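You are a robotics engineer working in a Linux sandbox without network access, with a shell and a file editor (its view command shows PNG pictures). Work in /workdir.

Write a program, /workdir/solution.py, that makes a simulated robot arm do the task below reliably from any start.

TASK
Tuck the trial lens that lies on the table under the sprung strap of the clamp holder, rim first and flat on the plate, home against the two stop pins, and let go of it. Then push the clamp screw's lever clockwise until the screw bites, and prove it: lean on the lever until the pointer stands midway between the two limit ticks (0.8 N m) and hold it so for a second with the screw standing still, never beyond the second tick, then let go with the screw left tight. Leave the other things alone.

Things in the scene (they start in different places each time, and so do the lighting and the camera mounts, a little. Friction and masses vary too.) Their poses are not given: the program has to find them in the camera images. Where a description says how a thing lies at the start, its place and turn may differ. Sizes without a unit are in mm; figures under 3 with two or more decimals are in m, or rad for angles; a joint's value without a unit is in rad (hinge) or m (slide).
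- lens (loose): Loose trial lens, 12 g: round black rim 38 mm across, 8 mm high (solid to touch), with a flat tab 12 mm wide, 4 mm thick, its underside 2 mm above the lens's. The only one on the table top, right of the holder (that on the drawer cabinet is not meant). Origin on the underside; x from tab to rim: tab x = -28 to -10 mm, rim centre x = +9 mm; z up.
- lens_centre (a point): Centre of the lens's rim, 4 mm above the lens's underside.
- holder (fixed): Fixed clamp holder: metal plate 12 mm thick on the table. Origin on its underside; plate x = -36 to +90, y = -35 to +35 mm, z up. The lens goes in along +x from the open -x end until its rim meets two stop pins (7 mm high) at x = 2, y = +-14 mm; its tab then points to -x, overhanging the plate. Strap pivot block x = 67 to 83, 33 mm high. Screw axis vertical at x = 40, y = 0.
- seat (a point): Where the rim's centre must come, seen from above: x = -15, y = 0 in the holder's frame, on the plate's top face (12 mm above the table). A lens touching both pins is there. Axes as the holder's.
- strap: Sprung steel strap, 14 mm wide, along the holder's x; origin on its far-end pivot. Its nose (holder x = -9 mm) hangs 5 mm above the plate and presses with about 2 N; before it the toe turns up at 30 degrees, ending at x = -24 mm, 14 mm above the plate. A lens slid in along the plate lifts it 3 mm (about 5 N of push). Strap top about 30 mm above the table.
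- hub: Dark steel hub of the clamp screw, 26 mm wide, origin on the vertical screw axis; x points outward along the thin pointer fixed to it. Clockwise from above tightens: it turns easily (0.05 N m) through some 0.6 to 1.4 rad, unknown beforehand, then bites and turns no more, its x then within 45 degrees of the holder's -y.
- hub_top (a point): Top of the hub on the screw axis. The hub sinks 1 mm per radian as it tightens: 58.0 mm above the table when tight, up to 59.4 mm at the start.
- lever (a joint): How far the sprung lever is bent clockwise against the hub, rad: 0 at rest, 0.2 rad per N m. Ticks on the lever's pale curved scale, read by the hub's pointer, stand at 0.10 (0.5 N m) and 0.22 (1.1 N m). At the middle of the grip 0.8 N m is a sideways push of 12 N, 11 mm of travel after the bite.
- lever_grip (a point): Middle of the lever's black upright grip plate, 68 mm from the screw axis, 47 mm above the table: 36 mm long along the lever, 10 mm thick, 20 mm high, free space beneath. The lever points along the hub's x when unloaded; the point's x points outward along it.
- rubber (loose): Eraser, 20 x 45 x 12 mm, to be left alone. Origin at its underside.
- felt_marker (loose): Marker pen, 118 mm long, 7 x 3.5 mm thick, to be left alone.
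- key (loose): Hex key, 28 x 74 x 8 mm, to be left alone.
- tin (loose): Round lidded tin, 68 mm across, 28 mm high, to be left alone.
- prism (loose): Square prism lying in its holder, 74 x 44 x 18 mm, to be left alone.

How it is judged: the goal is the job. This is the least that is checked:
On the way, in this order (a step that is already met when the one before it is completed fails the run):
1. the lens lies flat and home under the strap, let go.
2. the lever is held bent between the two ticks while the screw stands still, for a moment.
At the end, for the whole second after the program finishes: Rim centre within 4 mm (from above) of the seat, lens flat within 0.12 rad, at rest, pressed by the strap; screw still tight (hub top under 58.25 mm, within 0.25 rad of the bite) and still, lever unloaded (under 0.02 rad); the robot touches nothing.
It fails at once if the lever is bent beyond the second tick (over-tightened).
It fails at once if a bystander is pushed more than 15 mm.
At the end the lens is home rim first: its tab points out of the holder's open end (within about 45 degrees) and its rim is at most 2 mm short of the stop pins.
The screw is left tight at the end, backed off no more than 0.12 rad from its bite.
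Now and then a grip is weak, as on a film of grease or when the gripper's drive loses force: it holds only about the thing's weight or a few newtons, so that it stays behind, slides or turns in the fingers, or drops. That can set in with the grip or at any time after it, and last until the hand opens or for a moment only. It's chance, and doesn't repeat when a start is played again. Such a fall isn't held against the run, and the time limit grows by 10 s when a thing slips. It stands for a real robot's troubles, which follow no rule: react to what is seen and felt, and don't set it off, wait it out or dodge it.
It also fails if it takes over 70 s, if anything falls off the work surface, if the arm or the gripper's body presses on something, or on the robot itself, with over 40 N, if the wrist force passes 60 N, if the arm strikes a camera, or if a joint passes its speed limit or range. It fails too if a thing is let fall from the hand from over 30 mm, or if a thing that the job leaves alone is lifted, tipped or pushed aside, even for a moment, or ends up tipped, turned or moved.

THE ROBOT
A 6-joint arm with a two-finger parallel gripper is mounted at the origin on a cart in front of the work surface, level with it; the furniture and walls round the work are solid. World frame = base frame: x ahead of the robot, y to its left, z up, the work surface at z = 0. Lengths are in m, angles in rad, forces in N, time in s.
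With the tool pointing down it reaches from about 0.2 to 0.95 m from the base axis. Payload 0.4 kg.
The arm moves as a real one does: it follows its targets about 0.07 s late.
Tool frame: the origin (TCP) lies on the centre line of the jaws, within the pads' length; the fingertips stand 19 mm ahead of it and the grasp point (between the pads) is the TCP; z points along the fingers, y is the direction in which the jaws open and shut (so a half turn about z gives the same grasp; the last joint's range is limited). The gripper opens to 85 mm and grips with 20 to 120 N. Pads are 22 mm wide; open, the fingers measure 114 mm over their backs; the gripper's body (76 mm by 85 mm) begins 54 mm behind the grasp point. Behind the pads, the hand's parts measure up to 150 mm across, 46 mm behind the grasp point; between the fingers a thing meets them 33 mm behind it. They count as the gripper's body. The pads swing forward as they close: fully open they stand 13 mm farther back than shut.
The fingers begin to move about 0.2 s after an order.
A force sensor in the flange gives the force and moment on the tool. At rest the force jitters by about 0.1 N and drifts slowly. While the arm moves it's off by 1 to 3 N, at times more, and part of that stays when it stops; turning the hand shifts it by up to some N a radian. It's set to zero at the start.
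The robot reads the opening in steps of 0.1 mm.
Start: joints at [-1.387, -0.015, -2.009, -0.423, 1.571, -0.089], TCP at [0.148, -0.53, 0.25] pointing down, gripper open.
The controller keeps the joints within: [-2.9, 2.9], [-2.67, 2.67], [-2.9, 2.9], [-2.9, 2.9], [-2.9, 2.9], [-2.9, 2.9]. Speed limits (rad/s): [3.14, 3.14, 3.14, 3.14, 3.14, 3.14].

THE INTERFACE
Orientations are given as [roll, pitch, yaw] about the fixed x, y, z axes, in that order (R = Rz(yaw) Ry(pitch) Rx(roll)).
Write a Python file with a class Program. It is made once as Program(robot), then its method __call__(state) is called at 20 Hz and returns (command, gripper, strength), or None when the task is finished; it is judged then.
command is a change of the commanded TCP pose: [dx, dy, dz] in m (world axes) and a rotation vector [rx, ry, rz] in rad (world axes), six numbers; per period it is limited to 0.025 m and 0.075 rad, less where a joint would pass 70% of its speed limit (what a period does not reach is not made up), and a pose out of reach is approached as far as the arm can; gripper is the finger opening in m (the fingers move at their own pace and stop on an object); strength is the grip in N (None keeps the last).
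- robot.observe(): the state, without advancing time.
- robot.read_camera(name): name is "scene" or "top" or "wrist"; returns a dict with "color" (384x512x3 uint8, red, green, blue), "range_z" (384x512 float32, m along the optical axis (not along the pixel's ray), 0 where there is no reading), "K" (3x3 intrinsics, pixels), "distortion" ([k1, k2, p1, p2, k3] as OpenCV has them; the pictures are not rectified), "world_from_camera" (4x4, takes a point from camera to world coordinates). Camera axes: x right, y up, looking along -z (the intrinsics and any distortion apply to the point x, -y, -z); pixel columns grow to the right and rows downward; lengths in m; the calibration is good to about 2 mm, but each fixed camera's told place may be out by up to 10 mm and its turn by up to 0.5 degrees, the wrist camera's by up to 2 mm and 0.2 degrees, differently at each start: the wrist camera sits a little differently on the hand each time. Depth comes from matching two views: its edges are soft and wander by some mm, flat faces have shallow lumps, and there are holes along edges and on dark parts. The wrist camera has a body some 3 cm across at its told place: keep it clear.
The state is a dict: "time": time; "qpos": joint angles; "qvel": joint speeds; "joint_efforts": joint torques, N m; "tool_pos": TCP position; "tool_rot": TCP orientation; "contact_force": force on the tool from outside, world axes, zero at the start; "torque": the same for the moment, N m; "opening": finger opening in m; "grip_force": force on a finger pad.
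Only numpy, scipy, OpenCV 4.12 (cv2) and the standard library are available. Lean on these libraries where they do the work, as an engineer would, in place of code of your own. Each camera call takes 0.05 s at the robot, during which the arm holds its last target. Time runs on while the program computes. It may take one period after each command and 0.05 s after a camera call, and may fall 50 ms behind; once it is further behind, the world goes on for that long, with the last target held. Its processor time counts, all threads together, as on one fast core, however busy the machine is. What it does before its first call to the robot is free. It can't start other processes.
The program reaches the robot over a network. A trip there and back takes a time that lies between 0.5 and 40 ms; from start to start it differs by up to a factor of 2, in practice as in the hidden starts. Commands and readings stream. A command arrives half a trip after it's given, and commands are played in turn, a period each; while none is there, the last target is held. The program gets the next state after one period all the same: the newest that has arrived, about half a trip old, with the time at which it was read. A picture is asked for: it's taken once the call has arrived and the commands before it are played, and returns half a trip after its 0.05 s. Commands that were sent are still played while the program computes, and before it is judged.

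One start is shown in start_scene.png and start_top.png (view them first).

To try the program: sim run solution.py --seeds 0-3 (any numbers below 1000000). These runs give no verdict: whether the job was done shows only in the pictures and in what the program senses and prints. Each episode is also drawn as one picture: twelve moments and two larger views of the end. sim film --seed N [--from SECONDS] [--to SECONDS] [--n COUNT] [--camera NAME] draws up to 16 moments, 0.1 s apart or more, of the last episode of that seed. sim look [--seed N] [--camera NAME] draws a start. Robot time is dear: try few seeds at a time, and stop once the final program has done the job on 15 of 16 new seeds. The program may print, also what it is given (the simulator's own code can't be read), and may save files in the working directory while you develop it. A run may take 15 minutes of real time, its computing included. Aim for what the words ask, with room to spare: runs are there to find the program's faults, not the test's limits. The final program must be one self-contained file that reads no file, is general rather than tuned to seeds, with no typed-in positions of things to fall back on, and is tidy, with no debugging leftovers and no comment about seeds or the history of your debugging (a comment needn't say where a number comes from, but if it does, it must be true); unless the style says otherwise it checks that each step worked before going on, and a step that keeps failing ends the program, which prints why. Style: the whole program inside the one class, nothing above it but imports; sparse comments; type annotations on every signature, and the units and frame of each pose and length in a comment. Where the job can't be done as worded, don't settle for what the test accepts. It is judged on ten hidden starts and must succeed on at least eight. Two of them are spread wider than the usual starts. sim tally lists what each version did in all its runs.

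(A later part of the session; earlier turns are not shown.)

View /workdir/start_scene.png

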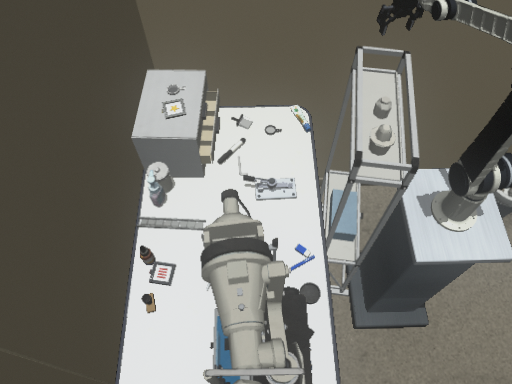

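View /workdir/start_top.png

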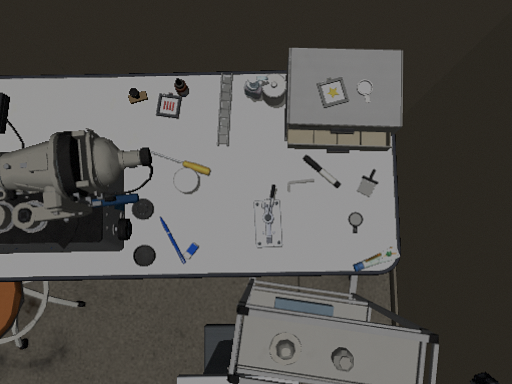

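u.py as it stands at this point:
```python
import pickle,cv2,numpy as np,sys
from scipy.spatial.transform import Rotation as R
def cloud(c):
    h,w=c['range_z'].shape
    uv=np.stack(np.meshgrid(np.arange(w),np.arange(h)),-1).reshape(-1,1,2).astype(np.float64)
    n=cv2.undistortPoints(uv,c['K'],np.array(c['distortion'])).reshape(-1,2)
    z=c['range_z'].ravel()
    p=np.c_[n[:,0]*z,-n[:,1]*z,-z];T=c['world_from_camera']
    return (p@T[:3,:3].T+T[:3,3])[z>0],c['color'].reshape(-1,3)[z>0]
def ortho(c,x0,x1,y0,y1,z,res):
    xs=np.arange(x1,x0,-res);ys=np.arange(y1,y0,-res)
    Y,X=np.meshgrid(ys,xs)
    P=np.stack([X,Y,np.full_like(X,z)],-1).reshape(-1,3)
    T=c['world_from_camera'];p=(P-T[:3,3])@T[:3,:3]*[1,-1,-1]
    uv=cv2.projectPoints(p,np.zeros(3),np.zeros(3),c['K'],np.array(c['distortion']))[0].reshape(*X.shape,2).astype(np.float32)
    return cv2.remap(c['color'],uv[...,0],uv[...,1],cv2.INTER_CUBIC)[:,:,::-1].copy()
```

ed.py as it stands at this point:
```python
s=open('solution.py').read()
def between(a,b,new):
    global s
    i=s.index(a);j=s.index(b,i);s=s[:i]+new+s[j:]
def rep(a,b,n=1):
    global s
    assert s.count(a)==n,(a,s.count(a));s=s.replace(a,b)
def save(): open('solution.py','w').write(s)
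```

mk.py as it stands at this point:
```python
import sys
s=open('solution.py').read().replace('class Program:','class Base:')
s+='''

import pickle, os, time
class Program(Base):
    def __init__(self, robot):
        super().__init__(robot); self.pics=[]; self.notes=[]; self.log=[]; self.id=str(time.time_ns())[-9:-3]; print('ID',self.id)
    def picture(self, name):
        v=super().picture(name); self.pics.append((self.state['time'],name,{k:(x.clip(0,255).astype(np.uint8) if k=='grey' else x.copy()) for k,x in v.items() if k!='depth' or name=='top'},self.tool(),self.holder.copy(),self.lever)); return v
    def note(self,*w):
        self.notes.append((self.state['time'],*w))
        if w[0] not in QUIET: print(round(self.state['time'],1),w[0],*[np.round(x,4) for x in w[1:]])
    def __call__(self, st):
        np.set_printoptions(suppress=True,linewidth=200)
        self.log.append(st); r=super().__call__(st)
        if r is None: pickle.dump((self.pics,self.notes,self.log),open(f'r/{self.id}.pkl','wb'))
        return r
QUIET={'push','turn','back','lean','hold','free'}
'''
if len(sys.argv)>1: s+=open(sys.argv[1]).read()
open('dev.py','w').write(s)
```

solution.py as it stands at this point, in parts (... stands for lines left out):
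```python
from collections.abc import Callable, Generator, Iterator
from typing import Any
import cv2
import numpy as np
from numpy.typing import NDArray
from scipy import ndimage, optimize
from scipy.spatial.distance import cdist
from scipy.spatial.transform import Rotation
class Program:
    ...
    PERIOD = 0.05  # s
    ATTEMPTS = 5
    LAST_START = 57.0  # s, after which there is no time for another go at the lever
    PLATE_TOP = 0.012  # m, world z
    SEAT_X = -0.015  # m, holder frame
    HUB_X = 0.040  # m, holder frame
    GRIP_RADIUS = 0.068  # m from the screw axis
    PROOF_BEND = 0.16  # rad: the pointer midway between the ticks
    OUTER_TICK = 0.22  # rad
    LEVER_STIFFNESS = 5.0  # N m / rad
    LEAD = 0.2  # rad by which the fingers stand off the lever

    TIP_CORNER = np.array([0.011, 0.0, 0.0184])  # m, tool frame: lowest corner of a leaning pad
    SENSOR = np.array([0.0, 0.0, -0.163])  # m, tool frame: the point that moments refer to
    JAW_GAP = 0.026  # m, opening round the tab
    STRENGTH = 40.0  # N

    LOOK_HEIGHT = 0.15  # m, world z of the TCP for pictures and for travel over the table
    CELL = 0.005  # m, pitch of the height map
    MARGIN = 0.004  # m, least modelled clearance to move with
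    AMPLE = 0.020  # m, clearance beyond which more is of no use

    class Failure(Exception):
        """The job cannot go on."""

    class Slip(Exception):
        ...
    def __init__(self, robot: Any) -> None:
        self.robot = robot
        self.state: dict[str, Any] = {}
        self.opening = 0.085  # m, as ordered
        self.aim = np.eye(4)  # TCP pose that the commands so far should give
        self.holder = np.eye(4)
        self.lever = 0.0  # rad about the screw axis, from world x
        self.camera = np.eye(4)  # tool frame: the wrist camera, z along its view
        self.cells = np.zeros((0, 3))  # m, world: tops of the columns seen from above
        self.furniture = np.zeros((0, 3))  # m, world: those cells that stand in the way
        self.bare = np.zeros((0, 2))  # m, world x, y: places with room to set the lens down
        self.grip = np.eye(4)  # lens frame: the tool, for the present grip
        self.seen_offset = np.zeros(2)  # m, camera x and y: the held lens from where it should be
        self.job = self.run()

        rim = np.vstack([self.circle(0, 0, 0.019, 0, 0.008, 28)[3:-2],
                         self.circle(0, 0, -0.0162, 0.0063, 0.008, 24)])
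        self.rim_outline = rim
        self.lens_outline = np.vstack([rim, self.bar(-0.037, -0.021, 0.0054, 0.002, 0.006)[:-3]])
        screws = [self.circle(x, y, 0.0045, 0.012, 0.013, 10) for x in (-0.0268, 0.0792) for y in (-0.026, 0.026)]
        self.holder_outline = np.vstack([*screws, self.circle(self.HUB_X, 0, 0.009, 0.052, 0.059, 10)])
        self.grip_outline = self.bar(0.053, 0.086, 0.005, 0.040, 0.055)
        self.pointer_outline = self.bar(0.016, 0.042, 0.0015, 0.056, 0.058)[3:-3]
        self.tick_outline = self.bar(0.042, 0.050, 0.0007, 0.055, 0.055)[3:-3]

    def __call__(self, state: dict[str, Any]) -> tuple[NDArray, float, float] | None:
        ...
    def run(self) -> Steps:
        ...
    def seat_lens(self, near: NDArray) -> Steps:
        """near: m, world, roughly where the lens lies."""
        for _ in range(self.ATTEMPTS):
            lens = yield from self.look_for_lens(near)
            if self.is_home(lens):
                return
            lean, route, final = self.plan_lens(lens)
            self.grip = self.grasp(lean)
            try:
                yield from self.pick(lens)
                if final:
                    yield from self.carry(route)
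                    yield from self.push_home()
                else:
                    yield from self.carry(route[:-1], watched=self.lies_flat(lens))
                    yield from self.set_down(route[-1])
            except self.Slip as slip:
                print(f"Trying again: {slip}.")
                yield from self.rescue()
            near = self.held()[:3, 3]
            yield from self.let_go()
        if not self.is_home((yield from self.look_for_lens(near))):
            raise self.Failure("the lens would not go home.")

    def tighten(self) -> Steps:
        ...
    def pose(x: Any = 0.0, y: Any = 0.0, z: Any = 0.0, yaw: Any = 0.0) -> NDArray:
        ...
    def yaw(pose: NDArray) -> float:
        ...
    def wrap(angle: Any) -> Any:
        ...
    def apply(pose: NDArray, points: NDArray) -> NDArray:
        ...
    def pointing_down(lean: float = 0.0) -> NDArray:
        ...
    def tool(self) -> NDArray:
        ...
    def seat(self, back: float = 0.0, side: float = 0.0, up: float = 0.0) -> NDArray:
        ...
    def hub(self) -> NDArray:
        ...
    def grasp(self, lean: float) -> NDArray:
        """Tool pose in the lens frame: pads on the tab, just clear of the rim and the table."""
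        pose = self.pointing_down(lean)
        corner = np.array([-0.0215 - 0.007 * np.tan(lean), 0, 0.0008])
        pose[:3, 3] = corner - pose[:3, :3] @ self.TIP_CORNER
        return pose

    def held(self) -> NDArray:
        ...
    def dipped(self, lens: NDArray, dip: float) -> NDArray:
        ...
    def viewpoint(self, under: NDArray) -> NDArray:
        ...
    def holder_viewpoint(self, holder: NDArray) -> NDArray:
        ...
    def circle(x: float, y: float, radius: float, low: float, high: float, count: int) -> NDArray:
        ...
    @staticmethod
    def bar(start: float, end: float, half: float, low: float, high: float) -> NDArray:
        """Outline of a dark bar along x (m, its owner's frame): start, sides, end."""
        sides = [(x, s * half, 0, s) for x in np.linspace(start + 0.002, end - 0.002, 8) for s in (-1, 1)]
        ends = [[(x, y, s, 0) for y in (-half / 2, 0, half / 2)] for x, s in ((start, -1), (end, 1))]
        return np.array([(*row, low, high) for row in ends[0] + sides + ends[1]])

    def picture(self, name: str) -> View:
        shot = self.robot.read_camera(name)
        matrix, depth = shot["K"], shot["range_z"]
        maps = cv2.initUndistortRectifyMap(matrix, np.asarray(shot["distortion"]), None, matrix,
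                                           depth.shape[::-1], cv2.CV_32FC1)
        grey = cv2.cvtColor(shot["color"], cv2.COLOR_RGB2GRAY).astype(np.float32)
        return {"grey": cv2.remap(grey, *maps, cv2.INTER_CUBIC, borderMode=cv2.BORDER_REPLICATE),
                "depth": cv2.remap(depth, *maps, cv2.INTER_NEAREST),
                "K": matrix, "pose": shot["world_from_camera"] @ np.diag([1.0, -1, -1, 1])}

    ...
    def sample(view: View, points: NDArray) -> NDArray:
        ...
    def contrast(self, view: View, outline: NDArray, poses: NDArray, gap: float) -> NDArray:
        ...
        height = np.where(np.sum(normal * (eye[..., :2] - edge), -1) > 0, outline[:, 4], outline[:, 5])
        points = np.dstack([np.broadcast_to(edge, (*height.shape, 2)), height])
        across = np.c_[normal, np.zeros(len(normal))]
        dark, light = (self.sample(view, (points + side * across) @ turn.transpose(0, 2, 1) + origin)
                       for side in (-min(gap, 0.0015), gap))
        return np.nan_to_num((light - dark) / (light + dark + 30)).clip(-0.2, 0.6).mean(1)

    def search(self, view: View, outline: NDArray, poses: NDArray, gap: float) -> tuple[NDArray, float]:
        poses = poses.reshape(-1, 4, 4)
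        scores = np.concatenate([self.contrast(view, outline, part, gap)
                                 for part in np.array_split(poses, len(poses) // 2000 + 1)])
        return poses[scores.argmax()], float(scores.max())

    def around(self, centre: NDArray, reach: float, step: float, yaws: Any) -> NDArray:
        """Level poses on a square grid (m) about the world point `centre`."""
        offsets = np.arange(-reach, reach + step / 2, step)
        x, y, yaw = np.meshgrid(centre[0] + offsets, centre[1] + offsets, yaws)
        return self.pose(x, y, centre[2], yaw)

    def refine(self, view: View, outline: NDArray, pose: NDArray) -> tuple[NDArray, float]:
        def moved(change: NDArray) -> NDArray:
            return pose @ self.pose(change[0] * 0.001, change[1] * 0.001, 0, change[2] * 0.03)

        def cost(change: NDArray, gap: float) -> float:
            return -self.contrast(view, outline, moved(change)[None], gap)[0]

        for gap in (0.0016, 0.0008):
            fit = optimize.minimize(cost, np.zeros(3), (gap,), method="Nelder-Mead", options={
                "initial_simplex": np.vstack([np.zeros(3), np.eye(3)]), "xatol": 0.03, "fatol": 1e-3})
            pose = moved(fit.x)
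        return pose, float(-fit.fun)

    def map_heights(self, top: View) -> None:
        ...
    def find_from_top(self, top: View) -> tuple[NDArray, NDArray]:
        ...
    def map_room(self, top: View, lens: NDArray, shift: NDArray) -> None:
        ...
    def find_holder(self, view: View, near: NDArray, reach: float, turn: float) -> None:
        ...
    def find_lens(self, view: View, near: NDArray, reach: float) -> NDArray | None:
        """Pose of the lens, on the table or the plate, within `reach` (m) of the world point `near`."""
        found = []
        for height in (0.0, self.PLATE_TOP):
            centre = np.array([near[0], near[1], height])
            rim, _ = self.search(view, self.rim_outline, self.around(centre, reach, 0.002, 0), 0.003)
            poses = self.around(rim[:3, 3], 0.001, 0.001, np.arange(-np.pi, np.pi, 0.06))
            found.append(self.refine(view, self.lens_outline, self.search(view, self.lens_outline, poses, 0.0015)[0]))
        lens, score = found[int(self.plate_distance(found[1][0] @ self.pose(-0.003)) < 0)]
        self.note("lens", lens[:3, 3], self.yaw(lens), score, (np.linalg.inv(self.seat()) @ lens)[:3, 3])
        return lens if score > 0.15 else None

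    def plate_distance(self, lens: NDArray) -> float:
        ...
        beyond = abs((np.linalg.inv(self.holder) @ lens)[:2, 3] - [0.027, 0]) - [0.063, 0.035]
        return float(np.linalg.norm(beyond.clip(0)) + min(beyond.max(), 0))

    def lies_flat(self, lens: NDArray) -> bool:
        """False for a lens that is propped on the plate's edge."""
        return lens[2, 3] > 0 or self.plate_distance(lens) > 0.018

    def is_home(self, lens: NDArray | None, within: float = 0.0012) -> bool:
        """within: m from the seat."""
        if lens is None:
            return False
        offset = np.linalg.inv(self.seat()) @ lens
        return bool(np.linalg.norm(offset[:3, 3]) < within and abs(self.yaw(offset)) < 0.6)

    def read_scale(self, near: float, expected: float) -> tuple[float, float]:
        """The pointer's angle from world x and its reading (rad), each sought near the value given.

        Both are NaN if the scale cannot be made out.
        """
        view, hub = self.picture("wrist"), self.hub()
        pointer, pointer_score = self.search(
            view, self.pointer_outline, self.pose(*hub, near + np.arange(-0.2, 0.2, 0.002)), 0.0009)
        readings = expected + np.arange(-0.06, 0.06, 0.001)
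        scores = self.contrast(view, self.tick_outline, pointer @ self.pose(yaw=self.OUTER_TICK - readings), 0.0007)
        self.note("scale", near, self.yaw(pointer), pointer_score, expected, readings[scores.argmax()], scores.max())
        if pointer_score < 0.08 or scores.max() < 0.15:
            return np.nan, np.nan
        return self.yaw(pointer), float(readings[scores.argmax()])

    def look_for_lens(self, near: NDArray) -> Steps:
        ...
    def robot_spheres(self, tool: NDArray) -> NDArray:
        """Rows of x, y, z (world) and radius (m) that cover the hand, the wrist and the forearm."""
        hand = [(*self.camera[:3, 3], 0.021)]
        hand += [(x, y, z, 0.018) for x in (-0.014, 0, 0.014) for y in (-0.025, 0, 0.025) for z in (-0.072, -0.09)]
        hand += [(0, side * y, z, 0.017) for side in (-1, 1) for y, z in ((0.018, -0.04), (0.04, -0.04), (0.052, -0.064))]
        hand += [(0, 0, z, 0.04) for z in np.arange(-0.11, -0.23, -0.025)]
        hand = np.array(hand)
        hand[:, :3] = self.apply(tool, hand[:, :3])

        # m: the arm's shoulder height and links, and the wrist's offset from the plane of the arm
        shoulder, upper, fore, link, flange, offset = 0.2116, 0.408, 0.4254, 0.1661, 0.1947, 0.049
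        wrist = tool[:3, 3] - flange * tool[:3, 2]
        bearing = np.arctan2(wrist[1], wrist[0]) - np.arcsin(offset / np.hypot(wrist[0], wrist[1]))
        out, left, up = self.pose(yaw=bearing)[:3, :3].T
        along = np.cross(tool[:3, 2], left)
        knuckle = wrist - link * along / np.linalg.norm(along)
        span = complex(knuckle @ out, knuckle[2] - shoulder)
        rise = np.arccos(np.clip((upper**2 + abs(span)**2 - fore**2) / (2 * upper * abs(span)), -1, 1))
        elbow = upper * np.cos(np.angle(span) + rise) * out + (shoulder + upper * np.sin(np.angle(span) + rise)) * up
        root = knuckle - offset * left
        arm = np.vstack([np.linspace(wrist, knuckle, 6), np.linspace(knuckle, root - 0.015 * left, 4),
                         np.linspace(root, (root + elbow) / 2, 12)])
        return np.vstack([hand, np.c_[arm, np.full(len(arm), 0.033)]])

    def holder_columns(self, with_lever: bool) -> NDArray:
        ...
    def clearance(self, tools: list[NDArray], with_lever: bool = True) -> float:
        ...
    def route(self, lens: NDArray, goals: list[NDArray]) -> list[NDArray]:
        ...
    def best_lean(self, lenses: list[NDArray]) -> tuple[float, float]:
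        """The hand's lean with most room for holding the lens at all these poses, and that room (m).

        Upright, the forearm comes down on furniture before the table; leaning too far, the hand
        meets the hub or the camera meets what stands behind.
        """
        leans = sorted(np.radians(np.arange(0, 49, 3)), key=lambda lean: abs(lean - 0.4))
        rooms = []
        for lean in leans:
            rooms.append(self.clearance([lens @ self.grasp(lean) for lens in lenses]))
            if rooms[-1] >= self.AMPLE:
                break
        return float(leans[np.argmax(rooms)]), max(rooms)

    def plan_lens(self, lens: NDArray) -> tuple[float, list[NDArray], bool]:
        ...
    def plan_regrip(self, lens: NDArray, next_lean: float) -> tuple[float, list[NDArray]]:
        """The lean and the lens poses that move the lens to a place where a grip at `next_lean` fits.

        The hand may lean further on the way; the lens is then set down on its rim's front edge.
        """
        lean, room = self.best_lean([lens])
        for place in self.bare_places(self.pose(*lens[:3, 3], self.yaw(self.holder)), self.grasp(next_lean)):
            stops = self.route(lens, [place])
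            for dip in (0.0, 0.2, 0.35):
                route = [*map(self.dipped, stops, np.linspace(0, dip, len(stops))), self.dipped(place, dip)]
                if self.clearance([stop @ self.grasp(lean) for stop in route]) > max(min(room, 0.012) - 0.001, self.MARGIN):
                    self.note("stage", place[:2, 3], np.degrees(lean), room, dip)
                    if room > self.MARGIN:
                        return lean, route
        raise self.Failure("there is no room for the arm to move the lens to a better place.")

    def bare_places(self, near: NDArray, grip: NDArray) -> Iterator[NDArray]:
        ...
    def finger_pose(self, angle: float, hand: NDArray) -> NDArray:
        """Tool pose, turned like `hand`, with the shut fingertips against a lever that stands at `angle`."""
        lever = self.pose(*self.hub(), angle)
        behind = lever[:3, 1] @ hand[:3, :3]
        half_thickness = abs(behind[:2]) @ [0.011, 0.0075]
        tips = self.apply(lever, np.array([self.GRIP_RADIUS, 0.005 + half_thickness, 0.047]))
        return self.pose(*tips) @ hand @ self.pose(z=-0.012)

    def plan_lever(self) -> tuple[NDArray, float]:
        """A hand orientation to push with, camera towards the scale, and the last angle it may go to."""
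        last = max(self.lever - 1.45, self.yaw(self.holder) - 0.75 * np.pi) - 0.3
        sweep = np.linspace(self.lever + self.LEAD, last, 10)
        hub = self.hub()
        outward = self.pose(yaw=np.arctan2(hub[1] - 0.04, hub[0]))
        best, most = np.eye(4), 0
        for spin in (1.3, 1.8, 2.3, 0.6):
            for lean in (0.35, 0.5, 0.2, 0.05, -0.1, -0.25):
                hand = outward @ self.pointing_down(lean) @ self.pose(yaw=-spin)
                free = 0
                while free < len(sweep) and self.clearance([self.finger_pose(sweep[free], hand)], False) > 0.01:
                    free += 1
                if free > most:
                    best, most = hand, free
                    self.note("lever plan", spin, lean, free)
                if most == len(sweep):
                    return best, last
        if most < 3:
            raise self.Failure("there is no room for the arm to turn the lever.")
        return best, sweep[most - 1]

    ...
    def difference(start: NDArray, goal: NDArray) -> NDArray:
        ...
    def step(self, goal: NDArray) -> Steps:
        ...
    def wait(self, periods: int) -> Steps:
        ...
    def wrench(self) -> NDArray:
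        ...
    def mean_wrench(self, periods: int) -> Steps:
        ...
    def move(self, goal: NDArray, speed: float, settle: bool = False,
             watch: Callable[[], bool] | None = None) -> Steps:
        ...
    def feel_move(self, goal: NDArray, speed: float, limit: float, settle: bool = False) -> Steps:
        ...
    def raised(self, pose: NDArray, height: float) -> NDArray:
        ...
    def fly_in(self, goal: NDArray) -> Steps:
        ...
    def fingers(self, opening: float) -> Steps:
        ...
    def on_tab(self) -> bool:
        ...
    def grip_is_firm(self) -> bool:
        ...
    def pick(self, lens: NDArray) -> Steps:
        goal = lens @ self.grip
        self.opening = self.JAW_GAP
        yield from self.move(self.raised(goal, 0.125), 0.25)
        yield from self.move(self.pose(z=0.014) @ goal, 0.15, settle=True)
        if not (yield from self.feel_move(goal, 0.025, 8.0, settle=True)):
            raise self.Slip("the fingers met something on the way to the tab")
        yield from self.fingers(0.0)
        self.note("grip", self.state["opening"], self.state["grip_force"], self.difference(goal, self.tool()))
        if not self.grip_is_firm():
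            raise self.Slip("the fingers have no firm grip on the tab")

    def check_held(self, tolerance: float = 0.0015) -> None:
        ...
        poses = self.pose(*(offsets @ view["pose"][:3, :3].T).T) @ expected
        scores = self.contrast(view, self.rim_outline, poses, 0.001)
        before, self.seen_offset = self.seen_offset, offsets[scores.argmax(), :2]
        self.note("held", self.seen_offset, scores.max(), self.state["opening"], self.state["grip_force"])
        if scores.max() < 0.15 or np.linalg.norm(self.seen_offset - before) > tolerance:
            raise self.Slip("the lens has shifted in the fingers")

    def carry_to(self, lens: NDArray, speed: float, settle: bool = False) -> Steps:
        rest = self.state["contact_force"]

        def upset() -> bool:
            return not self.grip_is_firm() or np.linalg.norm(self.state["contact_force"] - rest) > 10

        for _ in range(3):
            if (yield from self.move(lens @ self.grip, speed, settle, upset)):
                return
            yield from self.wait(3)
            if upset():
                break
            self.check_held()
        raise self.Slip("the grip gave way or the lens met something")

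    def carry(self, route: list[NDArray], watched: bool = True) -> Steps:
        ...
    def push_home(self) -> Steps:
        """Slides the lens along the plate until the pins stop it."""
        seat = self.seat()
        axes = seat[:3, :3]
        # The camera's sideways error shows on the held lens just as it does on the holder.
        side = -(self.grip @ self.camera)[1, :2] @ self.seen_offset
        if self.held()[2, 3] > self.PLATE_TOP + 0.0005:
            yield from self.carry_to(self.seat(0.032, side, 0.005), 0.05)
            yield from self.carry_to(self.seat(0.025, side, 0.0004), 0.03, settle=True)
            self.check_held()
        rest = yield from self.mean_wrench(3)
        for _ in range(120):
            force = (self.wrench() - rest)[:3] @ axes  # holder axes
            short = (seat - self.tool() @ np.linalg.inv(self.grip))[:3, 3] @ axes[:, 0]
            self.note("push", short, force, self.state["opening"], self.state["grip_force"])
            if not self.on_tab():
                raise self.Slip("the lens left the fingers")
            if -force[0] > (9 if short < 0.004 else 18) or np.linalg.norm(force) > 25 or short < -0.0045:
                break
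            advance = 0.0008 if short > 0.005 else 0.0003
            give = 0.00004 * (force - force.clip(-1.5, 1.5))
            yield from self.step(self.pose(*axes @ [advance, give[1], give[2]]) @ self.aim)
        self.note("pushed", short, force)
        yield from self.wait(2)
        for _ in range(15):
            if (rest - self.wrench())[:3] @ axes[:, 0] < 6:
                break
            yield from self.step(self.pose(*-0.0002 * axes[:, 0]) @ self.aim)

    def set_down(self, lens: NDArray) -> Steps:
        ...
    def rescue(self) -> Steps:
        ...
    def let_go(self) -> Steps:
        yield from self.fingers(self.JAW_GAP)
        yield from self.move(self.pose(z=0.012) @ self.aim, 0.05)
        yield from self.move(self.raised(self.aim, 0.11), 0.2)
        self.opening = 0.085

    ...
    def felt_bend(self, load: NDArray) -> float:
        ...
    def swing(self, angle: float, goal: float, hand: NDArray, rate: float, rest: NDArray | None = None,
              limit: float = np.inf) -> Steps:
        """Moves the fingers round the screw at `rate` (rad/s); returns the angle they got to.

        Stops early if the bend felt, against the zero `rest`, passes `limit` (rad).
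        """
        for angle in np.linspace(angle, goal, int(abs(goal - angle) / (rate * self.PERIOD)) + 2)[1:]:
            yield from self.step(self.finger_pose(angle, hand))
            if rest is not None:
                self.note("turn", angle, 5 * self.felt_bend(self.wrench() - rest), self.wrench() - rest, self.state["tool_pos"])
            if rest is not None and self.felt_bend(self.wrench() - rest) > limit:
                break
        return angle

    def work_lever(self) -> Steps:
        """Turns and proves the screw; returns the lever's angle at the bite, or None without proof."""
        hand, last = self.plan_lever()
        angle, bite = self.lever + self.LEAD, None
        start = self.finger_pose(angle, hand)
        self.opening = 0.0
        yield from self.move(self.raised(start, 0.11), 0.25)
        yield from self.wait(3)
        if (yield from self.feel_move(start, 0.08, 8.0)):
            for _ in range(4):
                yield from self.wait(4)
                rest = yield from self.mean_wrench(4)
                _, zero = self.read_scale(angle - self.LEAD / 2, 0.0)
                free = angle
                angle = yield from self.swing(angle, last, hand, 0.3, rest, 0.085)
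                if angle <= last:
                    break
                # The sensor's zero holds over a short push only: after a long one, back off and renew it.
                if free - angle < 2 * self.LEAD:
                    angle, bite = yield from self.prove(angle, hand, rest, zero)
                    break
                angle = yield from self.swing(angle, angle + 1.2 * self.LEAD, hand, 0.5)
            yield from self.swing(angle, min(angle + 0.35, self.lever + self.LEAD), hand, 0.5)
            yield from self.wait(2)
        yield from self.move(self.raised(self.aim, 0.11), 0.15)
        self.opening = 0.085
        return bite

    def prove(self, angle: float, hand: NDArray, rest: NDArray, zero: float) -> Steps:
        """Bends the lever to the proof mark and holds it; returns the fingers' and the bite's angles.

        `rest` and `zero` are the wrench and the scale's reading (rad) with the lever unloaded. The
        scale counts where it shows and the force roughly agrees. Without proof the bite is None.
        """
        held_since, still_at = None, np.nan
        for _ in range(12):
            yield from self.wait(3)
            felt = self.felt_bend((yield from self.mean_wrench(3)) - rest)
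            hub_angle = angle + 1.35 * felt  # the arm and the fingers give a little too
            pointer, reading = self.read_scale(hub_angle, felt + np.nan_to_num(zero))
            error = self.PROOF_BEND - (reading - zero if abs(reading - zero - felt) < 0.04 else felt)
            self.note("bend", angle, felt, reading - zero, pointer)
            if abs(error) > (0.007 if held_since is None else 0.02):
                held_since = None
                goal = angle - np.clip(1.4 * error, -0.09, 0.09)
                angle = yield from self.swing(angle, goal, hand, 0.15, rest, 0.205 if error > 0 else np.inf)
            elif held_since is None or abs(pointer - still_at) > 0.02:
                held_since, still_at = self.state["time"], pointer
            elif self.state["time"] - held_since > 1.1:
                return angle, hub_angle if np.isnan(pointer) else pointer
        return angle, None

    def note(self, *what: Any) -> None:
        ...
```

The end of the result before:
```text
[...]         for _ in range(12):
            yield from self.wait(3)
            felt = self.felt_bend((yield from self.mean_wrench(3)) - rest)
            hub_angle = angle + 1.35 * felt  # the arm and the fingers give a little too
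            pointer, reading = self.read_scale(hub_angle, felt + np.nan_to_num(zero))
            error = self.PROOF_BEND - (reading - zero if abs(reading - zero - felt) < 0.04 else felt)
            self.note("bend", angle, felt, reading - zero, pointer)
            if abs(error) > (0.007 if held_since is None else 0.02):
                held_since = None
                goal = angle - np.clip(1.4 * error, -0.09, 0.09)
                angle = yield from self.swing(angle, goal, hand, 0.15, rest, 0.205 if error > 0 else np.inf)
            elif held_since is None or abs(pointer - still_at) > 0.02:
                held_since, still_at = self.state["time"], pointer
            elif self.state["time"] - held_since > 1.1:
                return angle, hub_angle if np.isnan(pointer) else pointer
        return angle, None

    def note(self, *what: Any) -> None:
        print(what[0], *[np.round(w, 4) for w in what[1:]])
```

```bash
cd /workdir; cat > stress.py <<'E'
from u import *
import glob,time
from solution import Program
np.set_printoptions(precision=3,suppress=True,linewidth=200)
p0=pickle.load(open('d/p0.pkl','rb'))
class Rb:
    def read_camera(s,n): return p0[n]
g=Program(Rb());g.note=lambda *a:0;g.state=p0['st'];g.aim=g.tool()
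top=g.picture('top');g.camera=np.linalg.inv(g.aim)@g.picture("wrist")["pose"]
g.map_heights(top);h,l=g.find_from_top(top);g.holder=g.pose(.4797,-.032,0,-.222);g.map_room(top,l,g.holder[:3,3]-h[:3,3]);print(g.holder[:3,3]-h[:3,3])
g.furniture=g.furniture[g.furniture[:,2]>.04];B=np.array([(x,y) for x in np.arange(.435,.66,.015) for y in np.arange(-.36,.1,.015)])
rng=np.random.default_rng(1);n=0;st=0;tm=0
while n<150:
    x,y,a=rng.uniform([.452,-.18,-.35],[.615,.08,.35]);g.holder=g.pose(x,y,0,a);g.lever=a+rng.uniform(-1,.4)
    l=g.pose(*rng.uniform([.45,-.37],[.65,-.12]),0,rng.uniform(-.8,.8))
    if (np.linalg.inv(g.holder)@l)[1,3]>-.11: continue
    g.bare=B[[g.plate_distance(g.pose(*b))>.045 for b in B]]
    n+=1;msg=[];t=time.process_time()
    v=g.clearance([g.holder_viewpoint(g.holder)])
    if v<.02: msg.append(f'view {v:.3f}')
    try:
        r=g.plan_lens(l);st+=not r[2]
    except g.Failure as e: msg.append(str(e))
    try:
        _,last=g.plan_lever()
        if last>max(g.lever-1.45,a-.75*np.pi)-.29: msg.append(f'split {g.lever-last:.2f}')
    except g.Failure as e: msg.append(str(e))
    tm=max(tm,time.process_time()-t)
    if msg: print(np.array([x,y,a,g.lever-a]),l[:2,3],round(g.yaw(l),2),msg)
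print(st,tm)
E
OMP_NUM_THREADS=1 python3 stress.py
```

```text
[-0.006 -0.002  0.   ]
[ 0.485  0.077  0.181 -0.496] [ 0.578 -0.275] -0.19 ['split 1.53']
[ 0.601 -0.006  0.135 -0.771] [ 0.455 -0.354] 0.74 ['there is no room for the arm to move the lens to a better place.']
[ 0.589 -0.165 -0.08  -0.215] [ 0.574 -0.307] -0.16 ['split 1.53']
[ 0.612 -0.179 -0.094 -0.918] [ 0.578 -0.358] -0.69 ['there is no room for the arm to turn the lever.']
[ 0.499  0.066  0.323 -0.095] [ 0.506 -0.192] -0.45 ['split 0.45']
[ 0.455 -0.105  0.197 -0.972] [ 0.483 -0.292] 0.05 ['there is no room for the arm to bring the lens to the holder.']
[0.587 0.063 0.281 0.001] [ 0.585 -0.19 ] 0.12 ['there is no room for the arm to turn the lever.']
[ 0.604 -0.119  0.158 -0.323] [ 0.607 -0.28 ] 0.07 ['split 0.45']
[ 0.593 -0.142  0.253 -0.394] [ 0.505 -0.284] 0.79 ['split 1.53']
[ 0.608 -0.158 -0.129  0.007] [ 0.457 -0.361] -0.73 ['there is no room for the arm to turn the lever.']
[ 0.603 -0.161 -0.241  0.362] [ 0.633 -0.333] 0.76 ['there is no room for the arm to turn the lever.']
[ 0.495  0.052  0.283 -0.967] [ 0.452 -0.288] 0.69 ['there is no room for the arm to move the lens to a better place.']
[ 0.465  0.063  0.316 -0.319] [ 0.461 -0.16 ] 0.39 ['split 1.53']
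[ 0.592 -0.1   -0.323  0.075] [ 0.498 -0.287] 0.13 ['split 1.53']
[ 0.615 -0.102 -0.022 -0.122] [ 0.587 -0.317] 0.15 ['split 0.45']
[ 0.596  0.08   0.318 -0.066] [ 0.511 -0.213] -0.24 ['there is no room for the arm to turn the lever.']
[ 0.462 -0.083  0.255 -0.576] [ 0.515 -0.218] -0.4 ['there is no room for the arm to bring the lens to the holder.']
[ 0.531  0.071  0.177 -0.356] [ 0.562 -0.29 ] 0.77 ['split 0.88']
[0.515 0.05  0.109 0.283] [ 0.521 -0.266] -0.21 ['split 1.10']
31 3.1708647180000007
```

```bash
cd /workdir; cp solution.py dev_base.py; python3 - <<'E'
from ed import *
import ed,re
rep('MARGIN = 0.004','MARGIN = 0.002')
rep('np.arange(0, 49, 3)','np.arange(0, 47, 2)')
rep('for spin in (1.3, 1.8, 2.3, 0.6):','for spin in (1.3, 1.8, 2.3, 0.6, 0.0, -1.3):')
rep('if most < 3:','if most < 2:')
rep('lens if score > 0.15 else','lens if score > 0.14 else')
rep('''        lean, room = self.best_lean([lens])
        for place in self.bare_places(self.pose(*lens[:3, 3], self.yaw(self.holder)), self.grasp(next_lean)):
''','''        lean, room = self.best_lean([lens])
        needed = np.clip(room - 0.001, self.MARGIN, 0.011)
        for place in self.bare_places(self.pose(*lens[:3, 3], self.yaw(self.holder)), self.grasp(next_lean)):
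''')
between('                if self.clearance([stop @ self.grasp(lean) for stop in route])','        raise self.Failure("there is no room for the arm to move','''                if min(room, self.clearance([stop @ self.grasp(lean) for stop in route])) > needed:
                    return lean, route
''')
rep('''            if rest is not None:
                self.note("turn", angle, 5 * self.felt_bend(self.wrench() - rest), self.wrench() - rest, self.state["tool_pos"])
''','')
ed.s=ed.s[:ed.s.index('\n    def note(')]
ed.s=re.sub(r'^ *self\.note\(.*\n','',ed.s,flags=re.M)
rep('''            if self.is_home(lens):
                return
            lean,''','''            if self.is_home(lens):
                print(f"The lens is home, {self.seat_distance(lens) * 1000:.1f} mm from the seat.")
                return
            if attempt == self.ATTEMPTS:
                raise self.Failure("the lens would not go home.")
            lean,''')
rep('for _ in range(self.ATTEMPTS):','for attempt in range(self.ATTEMPTS + 1):')
rep('''        if not self.is_home((yield from self.look_for_lens(near))):
            raise self.Failure("the lens would not go home.")
''','')
between('    def is_home','    def read_scale','''    def seat_distance(self, lens: NDArray) -> float:
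        """m from the rim's centre to the seat."""
        return float(np.linalg.norm(lens[:3, 3] - self.seat()[:3, 3]))

    def is_home(self, lens: NDArray | None, within: float = 0.0014) -> bool:
        """within: m from the seat."""
        return (lens is not None and self.seat_distance(lens) < within
                and abs(self.wrap(self.yaw(lens) - self.yaw(self.holder))) < 0.6)

''')
rep('''                return angle, hub_angle if''','''                seen = "hidden" if np.isnan(reading - zero) else f"{(reading - zero) * self.LEVER_STIFFNESS:.2f} N m"
                print(f"Held the lever: scale {seen}, wrist sensor {felt * self.LEVER_STIFFNESS:.2f} N m.")
                return angle, hub_angle if''')
rep('''        rim = np.vstack([self.circle(0, 0, 0.019, 0, 0.008, 28)[3:-2],
                         self.circle(0, 0, -0.0162, 0.0063, 0.008, 24)])
        self.rim_outline = rim
        self.lens_outline = np.vstack([rim, self.bar(''','''        # Outlines of the dark parts: m, in the lens's, the holder's and the lever's frame
        self.rim_outline = np.vstack([self.circle(0, 0, 0.019, 0, 0.008, 28)[3:-2],
                                      self.circle(0, 0, -0.0162, 0.0063, 0.008, 24)])
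        self.lens_outline = np.vstack([self.rim_outline, self.bar(''')
rep('self.holder = np.eye(4)\n','self.holder = np.eye(4)  # world\n')
rep('# TCP pose that the commands','# world: the TCP pose that the commands')
rep('# m, world z of the TCP for pictures and for travel over the table','# m, world z of the TCP for pictures\n    HOVER_HEIGHT = 0.11  # m, world z of the TCP when it is clear of the work')
rep('self.raised(goal, 0.125)','self.raised(goal, self.HOVER_HEIGHT)')
rep('self.raised(self.aim, 0.11)','self.raised(self.aim, self.HOVER_HEIGHT)',2)
rep('self.raised(start, 0.11)','self.raised(start, self.HOVER_HEIGHT)')
rep('''    def picture(self, name: str) -> View:
''','''    def picture(self, name: str) -> View:
        """Undistorted grey and depth (m) images, and the camera's pose: x right, y down, z ahead."""
''')
rep('''gap: float) -> tuple[NDArray, float]:
        poses = poses.reshape''','''gap: float) -> tuple[NDArray, float]:
        """The pose in which the outline fits the picture best, and its contrast."""
        poses = poses.reshape''')
rep('''pose: NDArray) -> tuple[NDArray, float]:
        def moved''','''pose: NDArray) -> tuple[NDArray, float]:
        """The best fitting level pose close to `pose`, and its contrast."""

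        def moved''')
rep('''        hand = [(*self.camera''','''        # m, tool frame: camera, body, finger links, flange
        hand = [(*self.camera''')
rep('''    def carry_to(self, lens: NDArray, speed: float, settle: bool = False) -> Steps:
''','''    def carry_to(self, lens: NDArray, speed: float, settle: bool = False) -> Steps:
        """Brings the held lens to this pose at `speed` (m/s), stopping to look if the grip falters."""
''')
rep('''            advance = 0.0008 if short > 0.005 else 0.0003
''','''            advance = 0.0008 if short > 0.005 else 0.0003  # m per period
''')
rep('''@ axes[:, 0]
            if not self.on_tab''','''@ axes[:, 0]  # m
            if not self.on_tab''')
rep('''            give = 0.00004 * (force - force.clip(-1.5, 1.5))
''','''            give = 0.00004 * (force - force.clip(-1.5, 1.5))  # m: lets the pins centre the rim
''')
rep('''        half_thickness = abs(behind[:2]) @ [0.011, 0.0075]
''','''        half_thickness = abs(behind[:2]) @ [0.011, 0.0075]  # m, of the shut fingertips, along the push
''')
rep('''        corner = np.array([-0.0215 - 0.007 * np.tan(lean), 0, 0.0008])
''','''        corner = np.array([-0.0215 - 0.007 * np.tan(lean), 0, 0.0008])  # m, lens frame
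''')
save()
E
grep -n "note" solution.py; awk 'length>120' solution.py; python3 -m pyflakes solution.py 2>&1 | head; OMP_NUM_THREADS=1 python3 stress.py | grep -v split; sim run solution.py --seeds 7,20,100-103
```

```text
16:    in the world frame unless noted. The lens frame used here has its origin under the rim's
        hand += [(0, side * y, z, 0.017) for side in (-1, 1) for y, z in ((0.018, -0.04), (0.04, -0.04), (0.052, -0.064))]
        rings = [self.circle(0, 0, radius, 0, top, 16)[:, [0, 1, 5]] for radius, top in ((0.009, 0.059), (0.013, 0.052))]
[-0.006 -0.002  0.   ]
[ 0.601 -0.006  0.135 -0.771] [ 0.455 -0.354] 0.74 ['there is no room for the arm to move the lens to a better place.']
[ 0.612 -0.179 -0.094 -0.918] [ 0.578 -0.358] -0.69 ['there is no room for the arm to turn the lever.']
[0.587 0.063 0.281 0.001] [ 0.585 -0.19 ] 0.12 ['there is no room for the arm to turn the lever.']
[ 0.608 -0.158 -0.129  0.007] [ 0.457 -0.361] -0.73 ['there is no room for the arm to turn the lever.']
[ 0.603 -0.161 -0.241  0.362] [ 0.633 -0.333] 0.76 ['there is no room for the arm to turn the lever.']
[ 0.495  0.052  0.283 -0.967] [ 0.452 -0.288] 0.69 ['there is no room for the arm to move the lens to a better place.']
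[ 0.596  0.08   0.318 -0.066] [ 0.511 -0.213] -0.24 ['there is no room for the arm to turn the lever.']
22 3.5573376549999978
seed 7: ran (65.98 s, 1.34 s of it while the program computed)
  peaks (forces smoothed over 0.04 s; joint_speed as a share of its limit): {'wrist_N': 15.64, 'joint_speed': 0.45}
  printed:
    Trying again: the grip gave way or the lens met something.
    Trying again: the grip gave way or the lens met something.
    Trying again: the lens has shifted in the fingers.
    The lens is home, 0.3 mm from the seat.
    Held the lever: scale 0.80 N m, wrist sensor 0.81 N m.
    Done: the lens is home, the screw is tight and proved.
seed 20: ran (33.47 s, 0.37 s of it while the program computed)
  peaks (forces smoothed over 0.04 s; joint_speed as a share of its limit): {'wrist_N': 12.04, 'joint_speed': 0.38}
  printed:
    The lens is home, 0.2 mm from the seat.
    Held the lever: scale hidden, wrist sensor 0.79 N m.
    Done: the lens is home, the screw is tight and proved.
seed 100: ran (39.84 s, 0.61 s of it while the program computed)
  peaks (forces smoothed over 0.04 s; joint_speed as a share of its limit): {'wrist_N': 14.8, 'joint_speed': 0.45}
  printed:
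    The lens is home, 0.2 mm from the seat.
    Held the lever: scale hidden, wrist sensor 0.82 N m.
    Done: the lens is home, the screw is tight and proved.
seed 101: ran (38.33 s, 0.34 s of it while the program computed)
  peaks (forces smoothed over 0.04 s; joint_speed as a share of its limit): {'wrist_N': 17.73, 'joint_speed': 0.45}
  printed:
    The lens is home, 0.0 mm from the seat.
    Held the lever: scale 0.79 N m, wrist sensor 0.89 N m.
    Done: the lens is home, the screw is tight and proved.
seed 102: ran (38.13 s, 0.47 s of it while the program computed)
  peaks (forces smoothed over 0.04 s; joint_speed as a share of its limit): {'wrist_N': 14.65, 'joint_speed': 0.42}
  printed:
    The lens is home, 0.8 mm from the seat.
    Held the lever: scale 0.80 N m, wrist sensor 0.92 N m.
    Done: the lens is home, the screw is tight and proved.
seed 103: ran (36.93 s, 0.85 s of it while the program computed)
  peaks (forces smoothed over 0.04 s; joint_speed as a share of its limit): {'wrist_N': 13.42, 'joint_speed': 0.45}
  printed:
    The lens is home, 0.1 mm from the seat.
    Held the lever: scale 0.77 N m, wrist sensor 0.88 N m.
    Done: the lens is home, the screw is tight and proved.
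seed 7 drawn, picture: /workdir/pics/film_42_7.png
seed 20 drawn, picture: /workdir/pics/film_42_20.png
seed 100 drawn, picture: /workdir/pics/film_42_100.png
seed 101 drawn, picture: /workdir/pics/film_42_101.png
seed 102 drawn, picture: /workdir/pics/film_42_102.png
seed 103 drawn, picture: /workdir/pics/film_42_103.png
6 run
```

```bash
cd /workdir; sim film --seed 7 --from 10 --to 38 --n 16 --camera wrist;  sim film --seed 100 --from 29 --to 36 --n 6 --camera wrist; sim tally | tail -5
```

View /workdir/pics/part_3_7.png

View /workdir/pics/part_4_100.png

```text
picture: /workdir/pics/part_3_7.png
picture: /workdir/pics/part_4_100.png
version 11, dev.py: 1 runs, on seeds 6; peak wrist force 11 N, highest fall 4 mm, largest shift of a thing to be left alone 0 mm
version 12, dev.py: 1 runs, on seeds 9; peak wrist force 11 N, highest fall 7 mm, largest shift of a thing to be left alone 0 mm
version 13, dev.py: 1 runs, on seeds 10; peak wrist force 11 N, highest fall 0 mm, largest shift of a thing to be left alone 0 mm
version 14, dev.py: 1 runs, on seeds 11; peak wrist force 13 N, highest fall 0 mm, largest shift of a thing to be left alone 0 mm
version 15, solution.py as it stands: 6 runs, on seeds 7,20,100-103; peak wrist force 18 N, highest fall 0 mm, largest shift of a thing to be left alone 0 mm
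```

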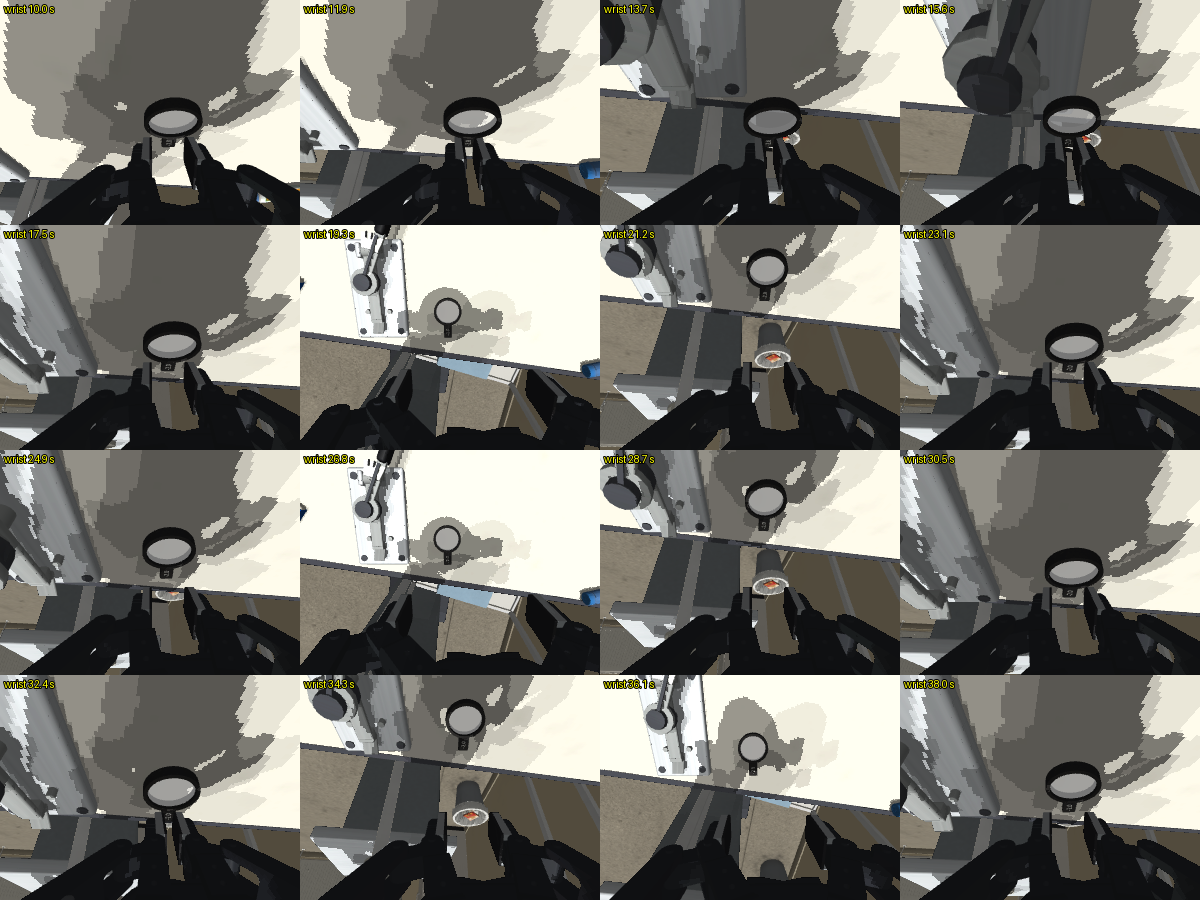

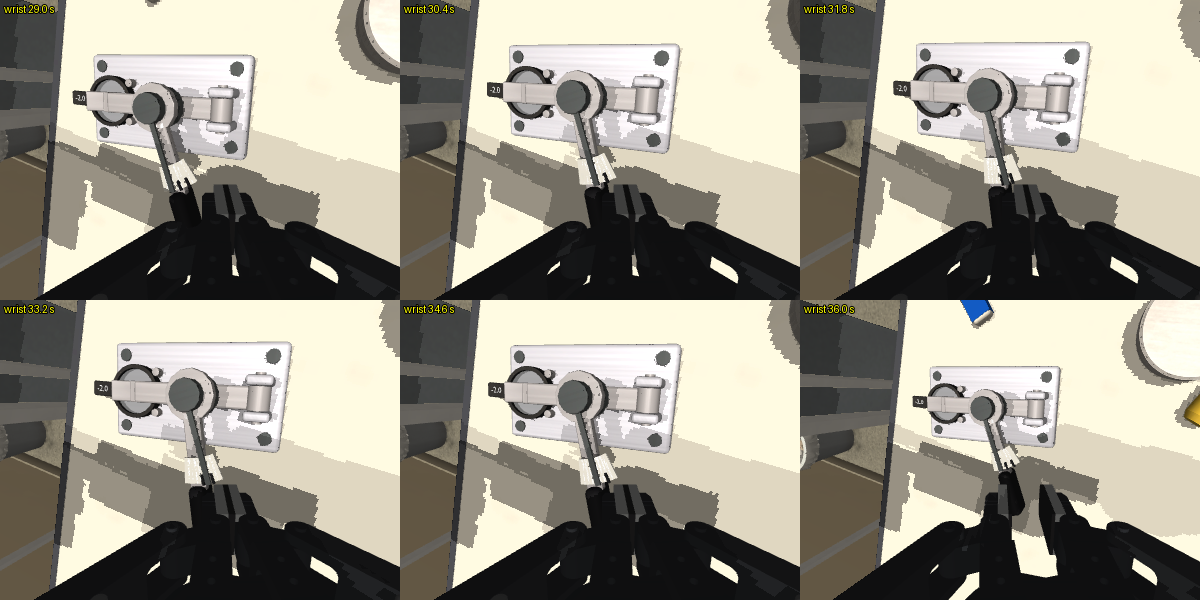

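```bash
cd /workdir; cat > hook.py <<'E'

_P=Program
class Program(_P):
    def check_held(self,*a):
        try: super().check_held(*a)
        finally: self.note('held',self.seen_offset,self.state['opening'],self.state['grip_force'],(np.linalg.inv(self.seat())@self.held())[:3,3])
    def read_scale(self,near,exp):
        r=super().read_scale(near,exp);self.note('scale',near,exp,*r);return r
    def plan_lens(self,l):
        r=super().plan_lens(l);self.note('plan',l[:3,3],self.yaw(l),np.degrees(r[0]),len(r[1]),r[2],self.clearance([x@self.grasp(r[0]) for x in [l,*r[1],self.seat(.025),self.seat()]]));return r
    def find_holder(self,*a):
        super().find_holder(*a);self.note('holder',self.holder[:2,3],self.yaw(self.holder),0,self.lever)
    def rescue(self):
        self.note('rescue',self.state['opening'],self.state['grip_force'],self.state['contact_force']);yield from super().rescue()
E
python3 mk.py hook.py; sim run dev.py --seeds 7,100
```

```text
seed 7: stopped at 6.64 s: the program stopped with an error, or used up its computing time (6.64 s, 0.26 s of it while the program computed)
  peaks (forces smoothed over 0.04 s; joint_speed as a share of its limit): {'wrist_N': 1.77, 'joint_speed': 0.36}
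  printed:
    Traceback (most recent call last):
      File "/workdir/dev.py", line 847, in __call__
        self.log.append(st); r=super().__call__(st)
                               ~~~~~~~~~~~~~~~~^^^^
      File "/workdir/dev.py", line 81, in __call__
        command = next(self.job, None)
      File "/workdir/dev.py", line 101, in run
        yield from self.seat_lens(rough_lens[:3, 3] + shift)
      File "/workdir/dev.py", line 114, in seat_lens
        lean, route, final = self.plan_lens(lens)
                             ~~~~~~~~~~~~~~^^^^^^
      File "/workdir/dev.py", line 860, in plan_lens
        r=super().plan_lens(l);self.note('plan',l[:3,3],self.yaw(l),np.degrees(r[0]),len(r[1]),r[2],self.clearance([x@self.grasp(r[0]) for x in [l,*r[1],self.seat(.025),self.seat()]]));return r
                               ~~~~~~~~~^^^^^^^^^^^^^^^^^^^^^^^^^^^^^^^^^^^^^^^^^^^^^^^^^^^^^^^^^^^^^^^^^^^^^^^^^^^^^^^^^^^^^^^^^^^^^^^^^^^^^^^^^^^^^^^^^^^^^^^^^^^^^^^^^^^^^^^^^^^^^^^^
      File "/workdir/dev.py", line 844, in note
        if w[0] not in QUIET: print(round(self.state['time'],1),w[0],*[np.round(x,4) for x in w[1:]])
                                                                       ~~~~~~~~^^^^^
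    numpy._core._exceptions._UFuncOutputCastingError: Cannot cast ufunc 'multiply' output from dtype('float64') to dtype('bool') with casting rule 'same_kind'
    ID 057673
    5.0 holder [ 0.4637 -0.0039] 0.1709 0 -0.2666
seed 100: stopped at 6.77 s: the program stopped with an error, or used up its computing time (6.77 s, 0.27 s of it while the program computed)
  peaks (forces smoothed over 0.04 s; joint_speed as a share of its limit): {'wrist_N': 1.72, 'joint_speed': 0.35}
  printed:
    Traceback (most recent call last):
      File "/workdir/dev.py", line 847, in __call__
        self.log.append(st); r=super().__call__(st)
                               ~~~~~~~~~~~~~~~~^^^^
      File "/workdir/dev.py", line 81, in __call__
        command = next(self.job, None)
      File "/workdir/dev.py", line 101, in run
        yield from self.seat_lens(rough_lens[:3, 3] + shift)
      File "/workdir/dev.py", line 114, in seat_lens
        lean, route, final = self.plan_lens(lens)
                             ~~~~~~~~~~~~~~^^^^^^
      File "/workdir/dev.py", line 860, in plan_lens
        r=super().plan_lens(l);self.note('plan',l[:3,3],self.yaw(l),np.degrees(r[0]),len(r[1]),r[2],self.clearance([x@self.grasp(r[0]) for x in [l,*r[1],self.seat(.025),self.seat()]]));return r
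                               ~~~~~~~~~^^^^^^^^^^^^^^^^^^^^^^^^^^^^^^^^^^^^^^^^^^^^^^^^^^^^^^^^^^^^^^^^^^^^^^^^^^^^^^^^^^^^^^^^^^^^^^^^^^^^^^^^^^^^^^^^^^^^^^^^^^^^^^^^^^^^^^^^^^^^^^^^
      File "/workdir/dev.py", line 844, in note
        if w[0] not in QUIET: print(round(self.state['time'],1),w[0],*[np.round(x,4) for x in w[1:]])
                                                                       ~~~~~~~~^^^^^
    numpy._core._exceptions._UFuncOutputCastingError: Cannot cast ufunc 'multiply' output from dtype('float64') to dtype('bool') with casting rule 'same_kind'
    ID 212298
    5.2 holder [0.4987 0.0372] 0.1984 0 -0.2216
seed 7 drawn, picture: /workdir/pics/film_44_7.png
seed 100 drawn, picture: /workdir/pics/film_44_100.png
2 run
```

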